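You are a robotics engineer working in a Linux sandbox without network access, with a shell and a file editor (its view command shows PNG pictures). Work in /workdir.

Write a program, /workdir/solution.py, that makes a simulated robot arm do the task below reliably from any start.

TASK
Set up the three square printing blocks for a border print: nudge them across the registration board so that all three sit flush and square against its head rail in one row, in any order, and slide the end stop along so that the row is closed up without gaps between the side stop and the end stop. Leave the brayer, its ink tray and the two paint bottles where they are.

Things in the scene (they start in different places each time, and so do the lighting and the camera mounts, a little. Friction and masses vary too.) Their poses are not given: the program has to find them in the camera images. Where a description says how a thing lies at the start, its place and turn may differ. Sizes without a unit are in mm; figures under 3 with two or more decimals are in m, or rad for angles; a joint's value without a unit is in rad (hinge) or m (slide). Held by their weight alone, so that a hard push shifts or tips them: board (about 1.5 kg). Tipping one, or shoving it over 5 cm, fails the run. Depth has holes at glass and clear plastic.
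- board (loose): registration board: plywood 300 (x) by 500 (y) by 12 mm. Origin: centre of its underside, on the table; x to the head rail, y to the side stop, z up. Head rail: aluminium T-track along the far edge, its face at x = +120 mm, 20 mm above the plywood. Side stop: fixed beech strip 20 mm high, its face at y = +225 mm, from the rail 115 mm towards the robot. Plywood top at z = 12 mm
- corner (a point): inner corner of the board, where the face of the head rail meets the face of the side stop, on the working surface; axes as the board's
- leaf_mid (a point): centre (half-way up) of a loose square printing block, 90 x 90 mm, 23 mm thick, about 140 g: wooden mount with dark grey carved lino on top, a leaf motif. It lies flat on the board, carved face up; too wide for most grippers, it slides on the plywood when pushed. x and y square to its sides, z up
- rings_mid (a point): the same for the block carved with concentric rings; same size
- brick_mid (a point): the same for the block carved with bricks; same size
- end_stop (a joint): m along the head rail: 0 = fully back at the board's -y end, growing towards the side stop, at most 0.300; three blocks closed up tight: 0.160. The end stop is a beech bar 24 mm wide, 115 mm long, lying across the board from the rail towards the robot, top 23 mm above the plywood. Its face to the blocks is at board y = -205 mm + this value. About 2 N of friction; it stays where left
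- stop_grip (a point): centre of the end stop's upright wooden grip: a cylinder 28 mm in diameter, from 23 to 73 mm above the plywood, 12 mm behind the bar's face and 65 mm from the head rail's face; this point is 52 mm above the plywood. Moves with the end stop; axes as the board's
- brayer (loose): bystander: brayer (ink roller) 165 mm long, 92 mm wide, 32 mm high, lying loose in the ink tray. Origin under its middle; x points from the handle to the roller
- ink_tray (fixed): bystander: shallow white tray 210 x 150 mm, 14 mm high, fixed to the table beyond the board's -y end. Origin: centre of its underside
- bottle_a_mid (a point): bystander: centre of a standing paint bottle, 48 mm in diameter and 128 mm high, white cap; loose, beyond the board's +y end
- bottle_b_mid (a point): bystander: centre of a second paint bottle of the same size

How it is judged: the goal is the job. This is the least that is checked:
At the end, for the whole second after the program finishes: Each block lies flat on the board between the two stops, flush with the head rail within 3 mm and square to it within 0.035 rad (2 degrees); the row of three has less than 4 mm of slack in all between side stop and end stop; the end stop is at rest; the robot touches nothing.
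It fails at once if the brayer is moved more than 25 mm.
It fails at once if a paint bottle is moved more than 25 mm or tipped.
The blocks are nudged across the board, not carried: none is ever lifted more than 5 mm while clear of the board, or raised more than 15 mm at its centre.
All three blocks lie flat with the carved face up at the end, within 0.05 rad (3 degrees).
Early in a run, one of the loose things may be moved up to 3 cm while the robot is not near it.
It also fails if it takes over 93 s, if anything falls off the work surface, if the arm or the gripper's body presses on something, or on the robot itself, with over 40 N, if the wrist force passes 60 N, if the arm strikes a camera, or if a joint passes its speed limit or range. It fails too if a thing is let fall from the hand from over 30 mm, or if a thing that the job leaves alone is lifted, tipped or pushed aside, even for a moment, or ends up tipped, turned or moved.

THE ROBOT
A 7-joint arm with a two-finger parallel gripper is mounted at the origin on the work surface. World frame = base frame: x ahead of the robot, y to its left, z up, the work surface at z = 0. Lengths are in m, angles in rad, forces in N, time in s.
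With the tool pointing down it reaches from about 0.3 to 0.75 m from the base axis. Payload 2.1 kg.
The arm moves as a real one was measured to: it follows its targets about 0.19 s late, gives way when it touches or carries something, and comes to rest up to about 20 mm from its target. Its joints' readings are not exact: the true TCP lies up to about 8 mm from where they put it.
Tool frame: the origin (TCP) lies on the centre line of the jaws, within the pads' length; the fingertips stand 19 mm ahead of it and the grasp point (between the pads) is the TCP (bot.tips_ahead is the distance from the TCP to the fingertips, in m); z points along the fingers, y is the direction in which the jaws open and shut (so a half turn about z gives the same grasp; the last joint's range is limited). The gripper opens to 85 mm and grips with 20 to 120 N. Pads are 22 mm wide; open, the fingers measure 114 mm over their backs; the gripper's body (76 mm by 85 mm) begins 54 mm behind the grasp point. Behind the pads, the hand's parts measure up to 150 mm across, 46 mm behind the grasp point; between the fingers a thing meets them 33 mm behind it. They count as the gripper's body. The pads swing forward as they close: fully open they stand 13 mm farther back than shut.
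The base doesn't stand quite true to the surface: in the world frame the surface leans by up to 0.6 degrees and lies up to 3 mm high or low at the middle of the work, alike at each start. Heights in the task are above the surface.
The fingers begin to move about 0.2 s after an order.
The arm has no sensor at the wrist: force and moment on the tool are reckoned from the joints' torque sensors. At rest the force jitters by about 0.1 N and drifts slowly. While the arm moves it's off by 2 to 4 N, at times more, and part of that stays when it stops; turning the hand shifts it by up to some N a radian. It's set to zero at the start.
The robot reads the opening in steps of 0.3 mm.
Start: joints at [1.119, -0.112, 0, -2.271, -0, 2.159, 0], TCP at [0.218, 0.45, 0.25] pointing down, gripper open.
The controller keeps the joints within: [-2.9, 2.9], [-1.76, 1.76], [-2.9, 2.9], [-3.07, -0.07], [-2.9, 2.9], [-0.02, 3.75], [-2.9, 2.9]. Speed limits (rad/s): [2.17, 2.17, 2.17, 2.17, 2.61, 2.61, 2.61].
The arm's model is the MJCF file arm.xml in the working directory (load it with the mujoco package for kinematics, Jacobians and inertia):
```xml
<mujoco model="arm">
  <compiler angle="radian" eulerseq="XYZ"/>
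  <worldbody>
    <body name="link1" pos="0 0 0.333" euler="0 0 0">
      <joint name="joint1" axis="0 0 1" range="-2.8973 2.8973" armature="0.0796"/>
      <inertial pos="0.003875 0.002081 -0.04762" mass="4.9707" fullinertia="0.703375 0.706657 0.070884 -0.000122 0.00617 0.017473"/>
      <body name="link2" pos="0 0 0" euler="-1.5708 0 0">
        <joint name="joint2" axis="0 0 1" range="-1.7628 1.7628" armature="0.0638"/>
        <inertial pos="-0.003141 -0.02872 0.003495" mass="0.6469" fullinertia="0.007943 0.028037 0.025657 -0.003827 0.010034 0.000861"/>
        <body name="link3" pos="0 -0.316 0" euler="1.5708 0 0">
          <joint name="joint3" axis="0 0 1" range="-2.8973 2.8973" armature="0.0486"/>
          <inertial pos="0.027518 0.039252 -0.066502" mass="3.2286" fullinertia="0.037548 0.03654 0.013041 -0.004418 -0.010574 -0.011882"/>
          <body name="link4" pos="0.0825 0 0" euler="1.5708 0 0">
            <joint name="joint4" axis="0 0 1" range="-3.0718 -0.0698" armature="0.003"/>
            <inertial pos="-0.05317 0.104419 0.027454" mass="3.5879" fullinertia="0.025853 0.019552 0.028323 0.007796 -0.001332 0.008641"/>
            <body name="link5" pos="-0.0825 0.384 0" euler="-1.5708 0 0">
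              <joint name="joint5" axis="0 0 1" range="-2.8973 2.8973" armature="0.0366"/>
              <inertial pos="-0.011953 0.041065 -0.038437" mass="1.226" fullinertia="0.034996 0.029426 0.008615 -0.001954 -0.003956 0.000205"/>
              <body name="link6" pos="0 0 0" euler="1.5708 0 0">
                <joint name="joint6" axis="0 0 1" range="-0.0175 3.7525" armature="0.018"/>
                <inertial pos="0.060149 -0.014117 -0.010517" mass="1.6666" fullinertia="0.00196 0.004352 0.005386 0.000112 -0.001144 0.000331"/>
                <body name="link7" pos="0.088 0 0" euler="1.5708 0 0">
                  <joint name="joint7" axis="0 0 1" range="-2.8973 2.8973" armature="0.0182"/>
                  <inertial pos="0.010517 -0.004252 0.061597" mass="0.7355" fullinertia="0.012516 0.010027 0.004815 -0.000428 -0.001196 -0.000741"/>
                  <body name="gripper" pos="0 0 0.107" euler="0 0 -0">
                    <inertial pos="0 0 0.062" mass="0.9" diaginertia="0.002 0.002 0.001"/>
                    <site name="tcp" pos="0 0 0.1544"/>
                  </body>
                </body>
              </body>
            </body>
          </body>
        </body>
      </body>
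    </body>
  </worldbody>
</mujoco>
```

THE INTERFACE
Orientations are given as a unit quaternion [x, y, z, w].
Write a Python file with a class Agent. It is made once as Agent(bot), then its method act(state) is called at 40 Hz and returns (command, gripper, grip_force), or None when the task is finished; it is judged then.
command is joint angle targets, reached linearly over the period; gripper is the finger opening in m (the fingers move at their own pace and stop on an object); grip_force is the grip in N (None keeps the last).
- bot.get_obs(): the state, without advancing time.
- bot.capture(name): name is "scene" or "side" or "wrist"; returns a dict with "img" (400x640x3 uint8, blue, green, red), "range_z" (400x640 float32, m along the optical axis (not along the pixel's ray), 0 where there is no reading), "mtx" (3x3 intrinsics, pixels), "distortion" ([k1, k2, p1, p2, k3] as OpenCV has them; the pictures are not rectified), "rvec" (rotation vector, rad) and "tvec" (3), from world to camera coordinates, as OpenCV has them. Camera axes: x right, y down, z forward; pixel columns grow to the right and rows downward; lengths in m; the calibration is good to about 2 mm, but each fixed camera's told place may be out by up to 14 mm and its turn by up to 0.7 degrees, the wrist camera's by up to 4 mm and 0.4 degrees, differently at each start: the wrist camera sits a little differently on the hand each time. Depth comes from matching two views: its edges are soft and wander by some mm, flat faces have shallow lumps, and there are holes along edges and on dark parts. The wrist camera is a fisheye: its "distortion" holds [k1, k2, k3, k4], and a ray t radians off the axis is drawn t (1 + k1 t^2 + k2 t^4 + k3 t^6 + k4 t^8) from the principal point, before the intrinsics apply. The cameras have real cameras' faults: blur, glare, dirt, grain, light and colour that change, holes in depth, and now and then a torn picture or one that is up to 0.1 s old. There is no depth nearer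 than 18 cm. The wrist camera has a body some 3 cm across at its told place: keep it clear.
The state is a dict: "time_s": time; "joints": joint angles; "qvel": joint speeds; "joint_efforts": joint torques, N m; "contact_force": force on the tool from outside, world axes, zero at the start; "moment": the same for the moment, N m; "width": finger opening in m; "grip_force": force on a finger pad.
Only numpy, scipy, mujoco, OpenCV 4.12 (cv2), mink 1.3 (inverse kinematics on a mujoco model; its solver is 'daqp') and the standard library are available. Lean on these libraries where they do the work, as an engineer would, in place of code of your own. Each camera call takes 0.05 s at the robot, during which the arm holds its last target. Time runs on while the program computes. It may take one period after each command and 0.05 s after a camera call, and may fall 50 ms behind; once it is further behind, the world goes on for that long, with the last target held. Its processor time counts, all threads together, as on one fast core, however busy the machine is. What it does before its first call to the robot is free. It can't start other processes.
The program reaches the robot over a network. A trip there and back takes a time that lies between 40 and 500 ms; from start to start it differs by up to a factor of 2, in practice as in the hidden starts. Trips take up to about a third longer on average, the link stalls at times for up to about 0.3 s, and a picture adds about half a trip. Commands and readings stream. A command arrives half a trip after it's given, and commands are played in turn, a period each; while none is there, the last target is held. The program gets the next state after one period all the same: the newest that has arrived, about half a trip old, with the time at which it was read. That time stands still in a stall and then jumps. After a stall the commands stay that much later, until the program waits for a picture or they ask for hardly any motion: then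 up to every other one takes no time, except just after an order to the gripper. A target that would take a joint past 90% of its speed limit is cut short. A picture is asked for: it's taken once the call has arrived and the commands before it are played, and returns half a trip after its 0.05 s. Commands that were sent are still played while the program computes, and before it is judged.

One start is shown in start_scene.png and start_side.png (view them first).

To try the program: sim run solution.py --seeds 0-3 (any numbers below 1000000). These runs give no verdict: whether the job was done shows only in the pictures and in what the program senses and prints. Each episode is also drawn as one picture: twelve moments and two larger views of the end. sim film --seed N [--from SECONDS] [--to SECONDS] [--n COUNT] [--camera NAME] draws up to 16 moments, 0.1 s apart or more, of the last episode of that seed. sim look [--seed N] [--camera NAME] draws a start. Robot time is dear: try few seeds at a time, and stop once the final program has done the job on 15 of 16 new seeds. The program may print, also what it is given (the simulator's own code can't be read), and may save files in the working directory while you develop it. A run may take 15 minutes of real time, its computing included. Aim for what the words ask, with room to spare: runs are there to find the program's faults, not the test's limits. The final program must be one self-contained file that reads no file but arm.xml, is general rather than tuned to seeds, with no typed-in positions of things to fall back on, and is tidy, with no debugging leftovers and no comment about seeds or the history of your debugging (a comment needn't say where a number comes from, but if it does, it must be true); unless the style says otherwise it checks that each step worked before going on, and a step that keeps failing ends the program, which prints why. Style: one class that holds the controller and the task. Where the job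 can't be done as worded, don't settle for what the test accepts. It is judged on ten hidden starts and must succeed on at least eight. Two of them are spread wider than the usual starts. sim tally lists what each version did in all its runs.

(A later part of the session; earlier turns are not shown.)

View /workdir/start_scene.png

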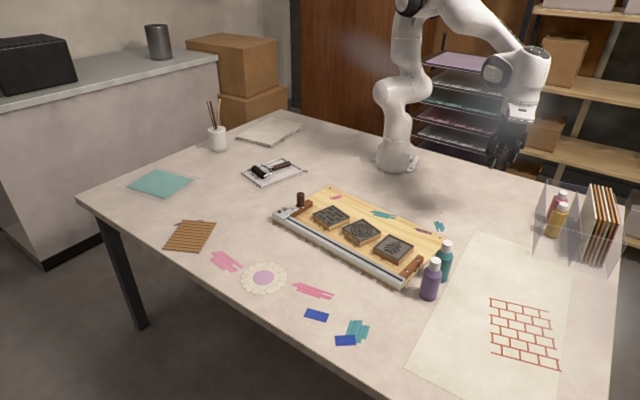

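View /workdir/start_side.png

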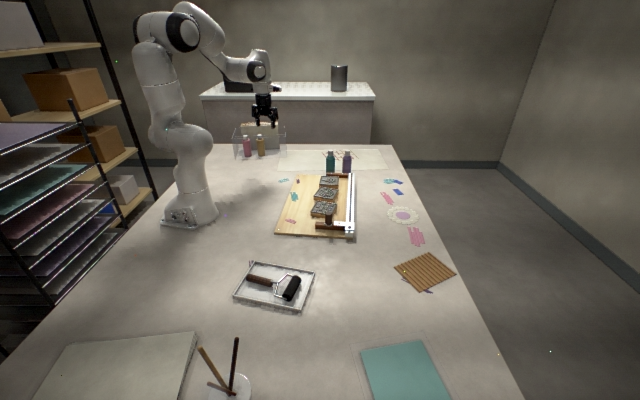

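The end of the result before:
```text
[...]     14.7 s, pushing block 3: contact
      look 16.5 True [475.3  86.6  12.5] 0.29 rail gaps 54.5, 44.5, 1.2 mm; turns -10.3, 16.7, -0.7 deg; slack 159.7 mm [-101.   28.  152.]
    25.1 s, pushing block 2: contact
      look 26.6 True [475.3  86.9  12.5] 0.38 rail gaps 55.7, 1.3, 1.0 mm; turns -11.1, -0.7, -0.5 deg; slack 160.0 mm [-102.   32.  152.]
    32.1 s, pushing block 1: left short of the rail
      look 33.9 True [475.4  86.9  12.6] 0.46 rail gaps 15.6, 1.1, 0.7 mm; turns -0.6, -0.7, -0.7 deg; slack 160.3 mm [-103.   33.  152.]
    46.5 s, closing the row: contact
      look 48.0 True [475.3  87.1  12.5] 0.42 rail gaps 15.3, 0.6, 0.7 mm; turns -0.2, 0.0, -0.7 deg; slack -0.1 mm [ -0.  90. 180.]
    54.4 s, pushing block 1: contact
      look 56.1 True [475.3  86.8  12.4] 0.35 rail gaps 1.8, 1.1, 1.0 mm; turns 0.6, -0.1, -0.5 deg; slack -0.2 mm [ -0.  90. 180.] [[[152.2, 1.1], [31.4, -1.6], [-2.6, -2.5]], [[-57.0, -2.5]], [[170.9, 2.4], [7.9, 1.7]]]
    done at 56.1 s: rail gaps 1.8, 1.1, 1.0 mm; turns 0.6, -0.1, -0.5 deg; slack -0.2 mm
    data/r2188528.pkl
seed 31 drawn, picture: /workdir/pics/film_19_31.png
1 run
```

```bash
cd /workdir; i=0; for d in "0.028,0" "-0.028,0" "0,0.028"; do i=$((i+1)); (cat solution.py; sed "s/^        return ok/        if len(s.meas)==1: s.board=s.board@planar($d,0)\n        return ok/" tail.py) > f$i.py; sim run f$i.py --seeds $((40+i)) > of$i.txt & done; wait; cat of?.txt | sed 's/\] \[\[.*\]\]$/]/' | grep -v plan
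```

```bash
cd /workdir; sed -n 1,560p solution.py
```

```text
seed 41: ran (64.63 s, 0.36 s of it while the program computed)
  peaks (forces smoothed over 0.04 s; joint_speed as a share of its limit): {'wrist_N': 20.02, 'joint_speed': 0.47}
  printed:
      look 4.3 True [479.7  48.8  15.9] 10.54 rail gaps 43.9, 66.2, 67.0 mm; turns 15.2, -4.9, -7.3 deg; slack 147.4 mm [-92.  33. 159.]
    8.4 s, pushing block 3: the fingers did not get down behind the block
      look 10.2 True [480.2  48.   15.5] 10.71 rail gaps 44.7, 66.5, 66.1 mm; turns 15.2, -5.1, -8.3 deg; slack 147.1 mm [-92.  33. 158.]
    20.8 s, pushing block 3: contact
      look 22.6 True [480.   48.4  15.9] 10.59 rail gaps 44.4, 66.1, 0.3 mm; turns 15.6, -4.7, -0.1 deg; slack 147.6 mm [-92.  33. 159.]
    31.7 s, pushing block 2: contact
      look 33.2 True [480.2  48.5  16. ] 10.58 rail gaps 44.3, 0.3, 0.5 mm; turns 15.3, 0.2, -0.5 deg; slack 147.2 mm [-92.  35. 160.]
    38.4 s, pushing block 1: left short of the rail
      look 40.1 True [480.1  48.7  16.1] 10.56 rail gaps 13.7, 0.4, 0.3 mm; turns 0.0, 0.3, -0.3 deg; slack 147.4 mm [-89.  35. 159.]
    52.7 s, closing the row: contact
      look 54.0 True [480.6  48.9  16.1] 10.59 rail gaps 13.5, 0.7, 0.3 mm; turns 0.1, -0.2, 0.3 deg; slack -0.4 mm [  0.  91. 180.]
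    60.8 s, pushing block 1: contact
      look 62.5 True [480.3  48.7  15.9] 10.56 rail gaps 1.1, 1.4, 0.8 mm; turns 0.3, -0.8, 0.4 deg; slack -0.4 mm [  0.  90. 180.]
    done at 62.5 s: rail gaps 1.1, 1.4, 0.8 mm; turns 0.3, -0.8, 0.4 deg; slack -0.4 mm
    data/r2190488.pkl
seed 41 drawn, picture: /workdir/pics/film_20_41.png
1 run
seed 42: ran (80.32 s, 0.78 s of it while the program computed)
  peaks (forces smoothed over 0.04 s; joint_speed as a share of its limit): {'wrist_N': 22.14, 'joint_speed': 0.55}
  printed:
      look 4.1 True [556.   68.3  13.2] 5.52 rail gaps 57.5, 89.9, 87.3 mm; turns -9.3, 15.0, 9.8 deg; slack 158.6 mm [-93.  30. 165.]
    15.8 s, pushing block 3: no contact
      look 17.6 True [555.8  69.3  13.4] 5.45 rail gaps 56.9, 90.5, 9.1 mm; turns -9.3, 15.2, 0.4 deg; slack 159.2 mm [-93.  30. 162.]
    27.2 s, pushing block 3: contact
      look 29.1 True [557.   68.8  13.2] 5.18 rail gaps 56.9, 89.9, 0.4 mm; turns -9.3, 14.8, -0.4 deg; slack 159.2 mm [-93.  30. 163.]
    38.6 s, pushing block 2: contact
      look 40.3 True [556.9  68.7  13.2] 5.28 rail gaps 57.7, 0.6, -0.1 mm; turns -9.6, -0.5, -0.4 deg; slack 158.8 mm [-94.  35. 162.]
    46.1 s, pushing block 1: left short of the rail
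      look 47.9 True [557.2  69.1  13.3] 5.22 rail gaps 13.6, 1.1, 0.1 mm; turns 0.2, -0.5, 0.4 deg; slack 159.1 mm [-95.  34. 162.]
    61.7 s, closing the row: contact
      look 63.1 True [556.8  70.8  13.3] 5.3 rail gaps 13.4, 1.3, 0.2 mm; turns -0.2, -1.5, -0.6 deg; slack -0.4 mm [ -1.  91. 180.]
    68.6 s, pushing block 2: contact
      look 70.1 True [556.9  70.4  13.3] 5.27 rail gaps 13.7, 1.1, 0.4 mm; turns -0.3, -1.3, -0.7 deg; slack -0.8 mm [  2.  91. 180.]
    76.6 s, pushing block 1: contact
      look 78.2 True [556.5  70.3  12.9] 5.29 rail gaps 1.8, 1.1, 0.1 mm; turns -0.8, -0.9, -0.4 deg; slack -0.5 mm [  0.  90. 180.]
    done at 78.2 s: rail gaps 1.8, 1.1, 0.1 mm; turns -0.8, -0.9, -0.4 deg; slack -0.5 mm
    data/r2190720.pkl
seed 42 drawn, picture: /workdir/pics/film_21_42.png
1 run
seed 43: ran (63.45 s, 0.3 s of it while the program computed)
  peaks (forces smoothed over 0.04 s; joint_speed as a share of its limit): {'wrist_N': 19.92, 'joint_speed': 0.45}
  printed:
      look 4.0 True [459.9 -13.7  14.4] 8.26 rail gaps 84.4, 72.3, 59.7 mm; turns -17.6, 13.1, -8.9 deg; slack 132.5 mm [-100.   30.  156.]
    14.7 s, pushing block 3: contact
      look 16.6 True [460.7 -13.4  14.5] 8.21 rail gaps 83.1, 72.2, 0.2 mm; turns -16.6, 13.2, -0.2 deg; slack 132.0 mm [-100.   30.  159.]
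    27.1 s, pushing block 2: contact
      look 28.9 True [460.1 -13.8  14.4] 8.18 rail gaps 84.0, 0.3, -0.3 mm; turns -17.7, -0.0, -0.0 deg; slack 131.9 mm [-100.   29.  158.]
    37.0 s, pushing block 1: left short of the rail
      look 38.7 True [460.1 -14.   14.4] 8.22 rail gaps 12.3, -0.0, -0.1 mm; turns 0.0, 0.2, 0.4 deg; slack 132.4 mm [-104.   30.  159.]
    51.5 s, closing the row: contact
      look 53.0 True [459.8 -12.7  14.4] 8.19 rail gaps 12.5, 0.0, -0.2 mm; turns 0.0, 0.6, -0.4 deg; slack 0.2 mm [ -0.  89. 180.]
    59.9 s, pushing block 1: contact
      look 61.5 True [459.8 -13.   14.3] 8.15 rail gaps 1.6, 0.5, 0.1 mm; turns 0.5, 0.4, -0.2 deg; slack -0.3 mm [ -0.  90. 180.]
    done at 61.5 s: rail gaps 1.6, 0.5, 0.1 mm; turns 0.5, 0.4, -0.2 deg; slack -0.3 mm
    data/r2190441.pkl
seed 43 drawn, picture: /workdir/pics/film_22_43.png
1 run
```

```text
"""Set three printing blocks against a board's head rail and close the row with the end stop.

The program looks down on the board with the wrist camera, does the one thing that is most
needed (push a block home with two fingertips, or slide the end stop), and looks again, until
a look shows the job done. Pushes end on contact, not at a position.

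The end stop's carriage stands slightly proud of both the bar and the rail, and would catch and
skew a block that is already on the rail. So the first block (the one next to the end stop) waits
a little short of the rail, and is pushed home once the row is closed.

Board coordinates: x to the head rail, y to the side stop, z = 0 on top of the plywood.
A block is (x, y, turn) in them. Lengths are in m, angles in rad, forces in N.
"""
from collections import Counter, deque
from itertools import product
from types import SimpleNamespace

import cv2
import mink
import mujoco
import numpy as np
from scipy.optimize import least_squares
from scipy.spatial.transform import Rotation

# The board and what is on it.
BOARD_X, BOARD_Y, PLYWOOD = 0.150, 0.250, 0.012
RAIL_X, RAIL_HEIGHT = 0.120, 0.020
SIDE_STOP_Y, SIDE_STOP_WIDTH, STOP_TIP_X = 0.225, 0.020, 0.005
BAR_WIDTH, BAR_HEIGHT = 0.024, 0.023
GRIP_X, GRIP_BEHIND, GRIP_RADIUS, GRIP_TOP = 0.055, 0.012, 0.014, 0.073
HALF, BLOCK_HEIGHT = 0.045, 0.023
HOME_X = RAIL_X - HALF
WAITING_GAP = 0.015     # how far short of the rail the first block waits
CLOSED_Y = SIDE_STOP_Y - 6 * HALF

# What a look must show for the job to count as done.
GAP_OK, TURN_OK, SLACK_OK = 0.0022, 0.022, 0.0018

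# The hand.
PAD_HALF, FINGER_THICK, FINGER_LINK = 0.011, 0.0145, 0.057
HAND_HALF_WIDTH, HAND_HALF_DEPTH = 0.075, 0.025
LEAN = 0.2              # leaning back keeps the hand off the end stop's grip when pushing beside it
CAMERA_BACK, CAMERA_ASIDE, CAMERA_HALF = 0.066, 0.022, 0.016
HAND_UP, CAMERA_UP = 0.065, 0.140       # above the fingertips: the hand's widest part, the camera
PUSH_HEIGHT, HOVER_HEIGHT, STANDOFF = 0.008, 0.048, 0.015
OPEN_WIDTH, GRASP_HEIGHT, GRASP_FORCE = 0.066, 0.038, 50.0
HOLD_DOWN = 22.0        # pressed on the grip, so that the end stop slides and the board does not

# The arm as springs and dampers at the joints and at the flange, fitted to logged moves.
JOINT_STIFFNESS = np.diag([37.0, 31, 46, 24, 42, 30, 11.5])
JOINT_DAMPING = np.diag([5.0, 6.6, 5.5, 5.3, 3.4, 2.4, 1.1])
FLANGE_STIFFNESS = np.diag([470.0] * 3 + [18.0] * 3)
FLANGE_DAMPING = np.diag([41.0] * 3 + [2.3] * 3)
JOINT_FRICTION = np.array([0.9, 1.15, 0.8, 0.9, 0.8, 0.8, 0.55])

# Motion.
DT = 0.025
LAG_STEPS = 8           # periods from a command to the reading that shows it
STALL_STEPS = 14        # and how many more after the link has stalled
TRIM_GAIN, TRIM_LIMIT = 1.6, np.array([0.03] * 3 + [0.1] * 3)
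PUSH_SPEED, CREEP_SPEED = 0.05, 0.010
BLOCK_JAM = 4.0         # far more than a free block resists
TIME_LIMIT = 93.0
MAX_TRIES = 4


def turn2(angle):
    c, s = np.cos(angle), np.sin(angle)
    return np.array([[c, -s], [s, c]])


def rigid(rotation, origin):
    pose = np.eye(4)
    pose[:3, :3], pose[:3, 3] = rotation, origin
    return pose


def planar(x, y, angle):
    return rigid(Rotation.from_euler("z", angle).as_matrix(), (x, y, 0))


def apply(pose, points):
    return points @ pose[:3, :3].T + pose[:3, 3]


def ease(u):
    u = np.clip(u, 0, 1)
    return u * u * (3 - 2 * u)


def box(x0, x1, y0, y1):
    """A rectangle as (x, y, turn, half length, half width)."""
    return np.array([(x0 + x1) / 2, (y0 + y1) / 2, 0, (x1 - x0) / 2, (y1 - y0) / 2])


def separation(a, b):
    """Gap between rectangles (or arrays of them) along their best separating axis; < 0: overlap."""
    gaps = []
    for p, q in ((a, b), (b, a)):
        dx, dy, turn = q[..., 0] - p[..., 0], q[..., 1] - p[..., 1], q[..., 2] - p[..., 2]
        c, s = np.cos(p[..., 2]), np.sin(p[..., 2])
        cc, ss = np.abs(np.cos(turn)), np.abs(np.sin(turn))
        gaps.append(np.abs(c * dx + s * dy) - p[..., 3] - cc * q[..., 3] - ss * q[..., 4])
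        gaps.append(np.abs(c * dy - s * dx) - p[..., 4] - ss * q[..., 3] - cc * q[..., 4])
    return np.max(gaps, axis=0)


class Agent:
    def __init__(self, bot):
        self.bot = bot
        model = mujoco.MjModel.from_xml_path("arm.xml")
        self.target, self.actual = mink.Configuration(model), mink.Configuration(model)
        self.tcp_task = mink.FrameTask("tcp", "site", position_cost=1.0, orientation_cost=0.5)
        self.posture_task = mink.PostureTask(model, cost=[0, 0, 0.05, 0, 0, 0, 0])
        self.posture_task.set_target(np.zeros(7))
        self.limits = [mink.ConfigurationLimit(model),
                       mink.VelocityLimit(model, {f"joint{i}": 1.4 for i in range(1, 8)})]

        self.state = None
        self.tcp = None                 # TCP pose by the joints' readings
        self.reference = None           # TCP pose wanted now
        self.references = deque(maxlen=LAG_STEPS + STALL_STEPS + 1)     # newest first
        self.forces = deque(maxlen=6)
        self.fresh = False              # whether the state is newer than the one before
        self.trim = np.zeros(6)         # added to the reference to take out the error that is left
        self.lead = np.zeros(7)         # added to the joint targets to make the torques needed
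        self.velocity = np.zeros(7)     # of the joint targets
        self.load = np.zeros(3)         # force to put on what the hand holds
        self.guide = None               # the one direction in which what it holds can move
        self.width = OPEN_WIDTH

        self.rays = None
        self.board = None               # board coordinates -> world
        self.blocks = None              # sorted along y
        self.stop_y = None              # the end stop's face
        self.tall = None                # xy of tall things beside the board
        self.touches = [[], [], []]     # for each board axis: (y, felt minus seen) at contacts
        self.task = self.run()

    def act(self, state):
        self.fresh = self.state is None or state["time_s"] > self.state["time_s"]
        self.state = state
        self.actual.update(np.array(state["joints"]))
        self.tcp = self.actual.get_transform_frame_to_world("tcp", "site").as_matrix()
        self.forces.append(np.array(state["contact_force"]))
        try:
            next(self.task)
        except StopIteration:
            return None
        return self.target.q + self.lead, self.width, GRASP_FORCE

    # ------------------------------------------------------------------ the task

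    def run(self):
        self.target.update(np.array(self.state["joints"]))
        self.reference = self.tcp.copy()
        self.references.extend([self.reference] * self.references.maxlen)
        try:
            yield from self.find_board()
            yield from self.set_up_row()
            print(f"done at {self.state['time_s']:.1f} s: {self.summary()}")
        except RuntimeError as reason:
            print(f"gave up at {self.state['time_s']:.1f} s: {reason}")

    def find_board(self):
        """Look over the space in front of the robot from high up until the board shows."""
        for bearing in (0.0, -0.5, 0.5):
            pose = planar(0, 0, bearing) @ rigid(np.diag([1.0, -1, -1]), (0.53, 0, 0.42))
            yield from self.travel(pose)
            yield from self.come_to_rest()
            for _ in range(2):
                self.board = self.locate_board(self.take_view(1), np.eye(4), first=True)
                if self.board is not None:
                    return
        raise RuntimeError("the board was not found")

    def set_up_row(self):
        tries, name = Counter(), None
        yield from self.look()
        while True:
            name, duration, step = self.next_step(just_closed=name == "closing the row")
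            if step is None:
                return
            tries[name] += 1
            if tries[name] > MAX_TRIES:
                raise RuntimeError(f"{name} keeps failing: {self.summary()}")
            if self.state["time_s"] + duration > TIME_LIMIT:
                raise RuntimeError(f"no time left for {name}: {self.summary()}")
            board, touches = self.board, [list(known) for known in self.touches]
            outcome = yield from step
            print(f"{self.state['time_s']:.1f} s, {name}: {outcome}")
            yield from self.look()
            if np.linalg.norm(self.board[:2, 3] - board[:2, 3]) > 0.004:
                # Contacts with a board that has moved say nothing sure about the offset.
                self.touches = [min(pair, key=len) for pair in zip(touches, self.touches)]

    def next_step(self, just_closed):
        """What the last look calls for: its name, the time to allow for it, and the step itself."""
        x, _, turn = self.blocks[0]
        waiting = HOME_X - x > WAITING_GAP / 3
        closed = self.slack() < (0.003 if waiting and just_closed else SLACK_OK)
        # Small faults wait until the row is closed, as closing it squares the blocks too.
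        astray = [i for i, block in enumerate(self.blocks) if not self.is_home(block, 1.0 if closed else 2.5)]
        if not closed and 0 in astray and HOME_X - x < 2 * WAITING_GAP and abs(turn) < 0.12:
            astray.remove(0)
        if astray:
            plan = self.plan_push(astray, closed)
            return f"pushing block {plan.index + 1}", 9.0 if closed else 12.0, self.push_block(plan)
        if closed:
            return None, 0.0, None
        corner_gap = HOME_X - x - HALF * turn
        if corner_gap < 0.0025 and (just_closed or self.slack() > 0.004):
            # This undoes work, so it needs the time to close the row and push the block again too.
            return "drawing block 1 clear of the carriage", 32.0, self.draw_back()
        return "closing the row", 15.0, self.close_row()

    @staticmethod
    def rail_gap(block):
        """The wider end of the gap between a block and the rail."""
        return HOME_X - block[0] + HALF * abs(block[2])

    def is_home(self, block, margin):
        return self.rail_gap(block) < margin * GAP_OK and abs(block[2]) < margin * TURN_OK

    def slack(self):
        return CLOSED_Y - self.stop_y

    def summary(self):
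        gaps = ", ".join(f"{1000 * self.rail_gap(b):.1f}" for b in self.blocks)
        turns = ", ".join(f"{np.degrees(b[2]):.1f}" for b in self.blocks)
        return f"rail gaps {gaps} mm; turns {turns} deg; slack {1000 * self.slack():.1f} mm"

    def push_block(self, plan):
        """Set two fingertips down behind a block and push it along its planned path."""
        self.width = plan.width
        x, y, heading = plan.tips[0]
        yield from self.travel(self.hand_pose(x, y, HOVER_HEIGHT, heading, plan.lean))
        yield from self.settle()
        landed = yield from self.set_down(x, y, heading, plan.lean)
        if not landed:
            yield from self.withdraw(0.0, HOVER_HEIGHT)
            return "the fingers did not get down behind the block"
        path = [self.hand_pose(x, y, PUSH_HEIGHT, heading, plan.lean) for x, y, heading in plan.tips]
        if plan.to_rail:
            outcome = yield from self.push(path, axis=0, rise=1.5, jam=BLOCK_JAM)
        else:
            arrived = yield from self.follow(path, PUSH_SPEED, halt=self.guard(self.board[:3, 0], BLOCK_JAM))
            yield from self.hold(LAG_STEPS, yielding=self.board[:3, 0])
            outcome = "left short of the rail" if arrived else "blocked on the way"
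        yield from self.withdraw(-0.008 * self.board[:3, 0], HOVER_HEIGHT)
        return outcome

    def set_down(self, x, y, heading, lean):
        """Lower the fingertips to pushing height, feeling for the plywood where its height is unsure."""
        if self.felt_offset(2, y)[1] > 0.0025:
            surface = self.hand_pose(x, y, 0.0, heading, lean)
            if (yield from self.push([self.reference, surface], axis=2, rise=2.5, jam=5.0)) != "contact":
                return False
            yield from self.follow([self.reference, self.hand_pose(x, y, PUSH_HEIGHT, heading, lean)], 0.04)
        elif not (yield from self.descend(self.hand_pose(x, y, PUSH_HEIGHT, heading, lean))):
            return False
        yield from self.settle()
        return True

    def draw_back(self):
        """Slide the first block off the rail under two fingertips, with the hand edge-on to the grip."""
        self.width = 0.036
        x, y, _ = self.blocks[0]
        yield from self.travel(self.hand_pose(x, y, GRIP_TOP, np.pi / 2))
        yield from self.settle()
        top = self.hand_pose(x, y, BLOCK_HEIGHT, np.pi / 2)
        outcome = yield from self.push([self.reference, top], axis=2, rise=2.5, jam=5.0, learn=False)
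        if outcome == "contact":
            self.guide = -self.board[:3, 0]
            yield from self.press(3.0)
            goal = self.moved(self.reference, np.r_[WAITING_GAP * self.guide, 0, 0, 0])
            yield from self.follow([self.reference, goal], 2 * CREEP_SPEED)
            yield from self.hold(3 * LAG_STEPS)
            yield from self.press(0.0)
            self.guide = None
        yield from self.withdraw(0.0, GRIP_TOP - BLOCK_HEIGHT)
        return outcome

    def close_row(self):
        """Take the end stop by its grip and slide it, and the blocks before it, to the side stop."""
        self.width = OPEN_WIDTH
        above = GRIP_TOP + 0.025
        # Aiming a little ahead lets the closing jaws centre the stop even when it is fully back.
        start = self.stop_y - GRIP_BEHIND + (0.006 if self.slack() > 0.02 else 0.0)
        low, end = (self.hand_pose(GRIP_X, y, GRASP_HEIGHT, width=2 * GRIP_RADIUS)
                    for y in (start, CLOSED_Y - GRIP_BEHIND))
        yield from self.travel(self.hand_pose(GRIP_X, start, above))
        yield from self.settle()
        if not (yield from self.descend(low)):
            yield from self.withdraw(0.0, above)
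            return "the fingers did not get down around the grip"
        yield from self.settle()
        self.guide = self.board[:3, 1]
        yield from self.move_fingers(2 * GRIP_RADIUS - 0.012)
        if abs(self.state["width"] - 2 * GRIP_RADIUS) < 0.005:
            yield from self.press(HOLD_DOWN)
            outcome = yield from self.push([self.reference, end], axis=1, rise=3.0, jam=9.0, least=5.5)
            yield from self.press(0.0)
        else:
            outcome = "the grip was not between the fingers"
        yield from self.move_fingers(OPEN_WIDTH)
        self.guide = None
        yield from self.withdraw(0.0, above - GRASP_HEIGHT)
        return outcome

    # ------------------------------------------------------------------ planning

    @staticmethod
    def block_path(block, goal_x, crab):
        """Poses of a block that is squared up on its way to goal_x, drifting sideways by crab."""
        x, y, turn = block
        run = max(goal_x - x, 0.001)
        ahead = np.linspace(0, run, 16)
        turning = np.clip(0.08 * abs(turn), 0.4 * run, 0.9 * run)
        turns = turn * np.clip(1 - ahead / turning, 0, 1)
        aside = np.r_[0, np.cumsum(np.diff(ahead) * np.tan(np.clip(turns[1:] + crab, -1, 1)))]
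        return np.c_[x + ahead, y + aside, turns]

    def plan_push(self, candidates, closed):
        """Choose the block, path and finger placing that keep best clear of everything else."""
        def shapes(poses, half_length, half_width):
            return np.c_[poses, np.tile((half_length, half_width), (len(poses), 1))]

        def shifted(poses, ahead, aside):
            c, s = np.cos(poses[:, 2]), np.sin(poses[:, 2])
            return poses + np.c_[c * ahead - s * aside, s * ahead + c * aside, 0 * c]

        def crowding(moving, fixed, wanted):
            gaps = separation(moving[:, None], fixed[None])
            return np.maximum(wanted - gaps, 0)

        stops = [box(STOP_TIP_X, RAIL_X, SIDE_STOP_Y, SIDE_STOP_Y + SIDE_STOP_WIDTH),
                 box(STOP_TIP_X, RAIL_X, self.stop_y - BAR_WIDTH, self.stop_y)]
        tall = shapes(np.c_[self.tall, np.zeros(len(self.tall))], 0, 0)
        best = None
        for index, crab in product(candidates, np.linspace(-0.45, 0.45, 7)):
            others = np.vstack([stops, shapes(np.delete(self.blocks, index, axis=0), HALF, HALF)])
            x, y, turn = self.blocks[index]
            to_rail = closed or index > 0 or HOME_X - x < WAITING_GAP + HALF * abs(turn)
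            path = self.block_path(self.blocks[index], HOME_X if to_rail else HOME_X - WAITING_GAP, crab)
            lean = LEAN if to_rail and path[-1, 1] - self.stop_y < HAND_HALF_WIDTH + 0.02 else 0.0
            rubbing = crowding(shapes(path, HALF, HALF), others, 0.008)
            path_cost = rubbing.sum(axis=1).mean() + rubbing[-1].sum() + 0.008 * abs(crab) - 0.002 * y
            if not to_rail and not self.touches[0]:
                path_cost += 0.005      # stopping short is surer once the rail has been felt
            for width, aside in ((0.054, 0), (0.036, 0), (0.030, -0.010), (0.030, 0.010)):
                tips = shifted(path, -HALF - PAD_HALF, aside)
                tips = np.vstack([shifted(tips[:1], -STANDOFF, 0), tips])
                hand = np.vstack([
                    shapes(shifted(tips, -HAND_UP * lean, 0), HAND_HALF_DEPTH, HAND_HALF_WIDTH),
                    shapes(shifted(tips, -CAMERA_BACK - CAMERA_UP * lean, CAMERA_ASIDE), CAMERA_HALF, CAMERA_HALF)])
                if crowding(hand, tall, 0.006).any():
                    continue
                fingers = shapes(tips, PAD_HALF, width / 2 + FINGER_THICK)
                cost = (path_cost + 2 * crowding(fingers, others, 0.010).max()
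                        + 20 * crowding(hand, tall, 0.020).max(initial=0) ** 2 / 0.02
                        + 0.1 * (0.054 - width) + 0.2 * abs(aside))
                if best is None or cost < best.cost:
                    best = SimpleNamespace(cost=cost, index=index, width=width, tips=tips, lean=lean, to_rail=to_rail)
        if best is None:
            raise RuntimeError("no push keeps the hand clear of the things beside the board")
        return best

    # ------------------------------------------------------------------ motion

    def felt_offset(self, axis, y):
        """Where the joints put things, less where the camera does, along a board axis at y.

        It is taken to be linear in y and fitted to the contacts so far. Returns it and its
        standard deviation.
        """
        places, errors = np.reshape(self.touches[axis], (-1, 2)).T
        design, noise = np.c_[np.ones(len(places)), places], 0.001
        covariance = np.linalg.inv(np.diag([0.007 ** -2, 0.025 ** -2]) + design.T @ design / noise ** 2)
        here = np.array([1.0, y])
        return here @ covariance @ design.T @ errors / noise ** 2, np.sqrt(here @ covariance @ here)

    def hand_pose(self, x, y, height, heading=0.0, lean=0.0, width=None):
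        """TCP pose for fingertips centred on board (x, y) with their lowest edge at height."""
        rotation = Rotation.from_euler("ZYX", (heading, -lean, np.pi)).as_matrix()
        swing = FINGER_LINK - np.sqrt(FINGER_LINK ** 2 - ((width or self.width) / 2 - 0.005) ** 2)
        tips = np.array([x, y, height + PAD_HALF * np.sin(lean)]) + [self.felt_offset(axis, y)[0] for axis in range(3)]
        return self.board @ rigid(rotation, tips - (self.bot.tips_ahead - swing) * rotation[:, 2])

    @staticmethod
    def difference(a, b):
        """Shift and rotation vector, in world axes, from pose b to pose a."""
        return np.r_[a[:3, 3] - b[:3, 3], Rotation.from_matrix(a[:3, :3] @ b[:3, :3].T).as_rotvec()]

    @staticmethod
    def moved(pose, change):
        return rigid(Rotation.from_rotvec(change[3:]).as_matrix() @ pose[:3, :3], pose[:3, 3] + change[:3])

    def tracking_error(self):
        """From the TCP to the nearest of the references that the arm may have got to by now."""
        due = np.array(self.references)[LAG_STEPS:]
        nearest = np.argmin(np.linalg.norm(due[:, :3, 3] - self.tcp[:3, 3], axis=1))
        return self.difference(due[nearest], self.tcp)

    def resistance(self, direction):
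        return -np.mean(self.forces, axis=0) @ direction

    def command(self, pose, yielding=None):
        """Send one period's target. The trim learns, except along a direction that is to yield."""
        self.reference = pose
        self.references.appendleft(pose)
        recent = self.difference(pose, self.references[-1])
        slow = np.linalg.norm(recent[:3]) < 0.045 and np.linalg.norm(recent[3:]) < 0.3
        if slow and self.fresh:
            error = self.tracking_error()
            if self.guide is not None:
                error = np.r_[self.guide * (error[:3] @ self.guide), np.zeros(3)]
            if yielding is not None:
                error[:3] -= yielding * (error[:3] @ yielding)
            self.trim = np.clip(self.trim + TRIM_GAIN * DT * error, -TRIM_LIMIT, TRIM_LIMIT)
        self.tcp_task.set_target(mink.SE3.from_matrix(self.moved(pose, self.trim)))
        velocity = mink.solve_ik(self.target, [self.tcp_task, self.posture_task], DT, "daqp",
                                 damping=1e-5, limits=self.limits)
        self.target.integrate_inplace(velocity, DT)
        self.feed_forward(velocity)
        yield

    def feed_forward(self, velocity):
        """Lead the joint targets by as much as friction, damping, inertia and the load will hold them back."""
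        model, data = self.target.model, self.target.data
        flange, tcp, inertial = np.zeros((6, 7)), np.zeros((3, 7)), np.zeros(7)
        mujoco.mj_forward(model, data)
        mujoco.mj_mulM(model, data, inertial, (velocity - self.velocity) / DT)
        self.velocity = velocity
        mujoco.mj_jacBody(model, data, flange[:3], flange[3:], model.body("gripper").id)
        mujoco.mj_jacSite(model, data, tcp, None, model.site("tcp").id)
        torque = (JOINT_FRICTION * np.tanh(velocity / 0.004) + tcp.T @ self.load + inertial
                  + (JOINT_DAMPING + flange.T @ FLANGE_DAMPING @ flange) @ velocity)
        lead = np.linalg.solve(JOINT_STIFFNESS + flange.T @ FLANGE_STIFFNESS @ flange, torque)
        self.lead += np.clip(0.5 * (lead - self.lead), -0.012, 0.012)

    def travel(self, goal):
        """Move through free space: up before across, across before down."""
        start = self.reference
        change = self.difference(goal, start)
        duration = 0.6 + max(np.linalg.norm(change[:3]) / 0.32, np.linalg.norm(change[3:]) / 0.9)
        steps = int(duration / DT)
        for u in np.arange(1, steps + 1) / steps:
            share = np.full(6, ease((u - 0.15) / 0.85 if change[2] > 0 else u / 0.85))
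            share[2] = ease(u)
            yield from self.command(self.moved(start, change * share))

    def settle(self):
        """Give the trim time to bring the TCP onto its reference."""
        for _ in range(int(1.5 / DT)):
            yield from self.command(self.reference)
            near = np.linalg.norm(self.reference[:3, 3] - self.tcp[:3, 3]) < 0.003
            if near and np.abs(self.state["qvel"]).max() < 0.04:
                return

    def come_to_rest(self):
        """Hold the target until the arm is still enough for a picture."""
        still = 0
        for _ in range(int(2.0 / DT)):
            self.references.appendleft(self.reference)
            self.feed_forward(np.zeros(7))
            yield
            still = still + self.fresh if np.abs(self.state["qvel"]).max() < 0.015 else 0
            if still >= 4:
                return

    def move_fingers(self, width):
        """Order an opening and wait until the fingers have reached it or stopped on something."""
        before, self.width = self.state["width"], width
        widths = deque(maxlen=6)
        for _ in range(int(2.0 / DT)):
            yield from self.command(self.reference, yielding=self.guide)
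            if self.fresh:
                widths.append(self.state["width"])
            stopped = len(widths) == 6 and abs(widths[-1] - before) > 0.005 and np.ptp(widths) < 0.0007
            if stopped or abs(self.state["width"] - width) < 0.004:
                return

    def press(self, force):
        """Ramp the downward force on what the hand holds."""
        for self.load in np.linspace(self.load, -force * self.board[:3, 2], 16):
            yield from self.command(self.reference, yielding=self.guide)
        if force:
            yield from self.hold(LAG_STEPS, yielding=self.guide)

    def hold(self, steps, yielding=None):
        for _ in range(steps):
            yield from self.command(self.reference, yielding)

    def guard(self, direction, limit):
        """A test for whether the resistance along a direction has grown by limit since now."""
        free = self.resistance(direction)
        return lambda: self.resistance(direction) > free + limit

    def follow(self, path, speed, short=0.0, halt=None):
        """Track poses, ending short of the last, with ramps from and to creep speed.

        Returns False if halt() ended it early.
        """
        changes = [self.difference(b, a) for a, b in zip(path, path[1:])]
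        lengths = [max(np.linalg.norm(c[:3]), 0.06 * np.linalg.norm(c[3:]), 1e-6) for c in changes]
        marks = np.r_[0, np.cumsum(lengths)]
        distance, end = 0.0, marks[-1] - short
        while distance < end:
            ramp = np.sqrt(CREEP_SPEED ** 2 + 6 * speed * min(distance, end - distance))
            distance = min(distance + min(speed, ramp) * DT, end)
            i = min(np.searchsorted(marks, distance, "right"), len(changes)) - 1
            yield from self.command(self.moved(path[i], changes[i] * (distance - marks[i]) / lengths[i]))
            if halt is not None and halt():
                return False
        return True

    def descend(self, goal):
        """Go down to a pose that should be free. False if the hand lands on something."""
        return (yield from self.follow([self.reference, goal], 0.07, halt=self.guard(-self.board[:3, 2], 6.0)))

    def push(self, path, axis, rise, jam, least=0.0, learn=True):
        """Follow a path that ends against a fixed part of the board, creeping the last of the way.

        axis is the board axis along which it ends: +x, +y or -z. A resistance of jam before the
        creep stops the push. Contact is a rise in resistance, to least or more, as the arm stalls.
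        With learn, the place of the contact goes into the felt offset.
        """
        sign = -1 if axis == 2 else 1
        direction = sign * self.board[:3, axis]
        y = apply(np.linalg.inv(self.board), path[-1][:3, 3])[1]
        offset, deviation = self.felt_offset(axis, y)
        doubt = 0.006 + deviation
        free = self.resistance(direction)

        def beyond(pose):
            return (pose[:3, 3] - path[-1][:3, 3]) @ direction

        if not (yield from self.follow(path, PUSH_SPEED, doubt, self.guard(direction, jam))):
            return "blocked on the way"
        start = self.reference
        rest = self.difference(path[-1], start)
        remaining = max(-beyond(start), 1e-4)
        readings, touched = deque(maxlen=int(0.65 * rise / DT)), False     # a small rise must be a quick one
        for distance in np.arange(0, remaining + doubt + 0.020, CREEP_SPEED * DT):
            change = rest * min(distance / remaining, 1.0)
            change[:3] += max(distance - remaining, 0.0) * direction
            yield from self.command(self.moved(start, change), yielding=direction)
            readings.append((self.resistance(direction) - free, beyond(self.reference) - beyond(self.tcp)))
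            force_rise, lag_rise = readings[-1] - np.min(readings, axis=0)
            touched = self.fresh and force_rise > rise and lag_rise > 0.0035 and readings[-1][0] > least
            if touched or beyond(self.tcp) > doubt + 0.002:
                break
        if not touched or beyond(self.tcp) < -doubt:
            self.touches[axis].clear()      # the offset may be wrong: feel for it afresh
            return "contact too early" if touched else "no contact"
        if learn:
            self.touches[axis].append((y, offset + sign * beyond(self.tcp)))
        return "contact"
```

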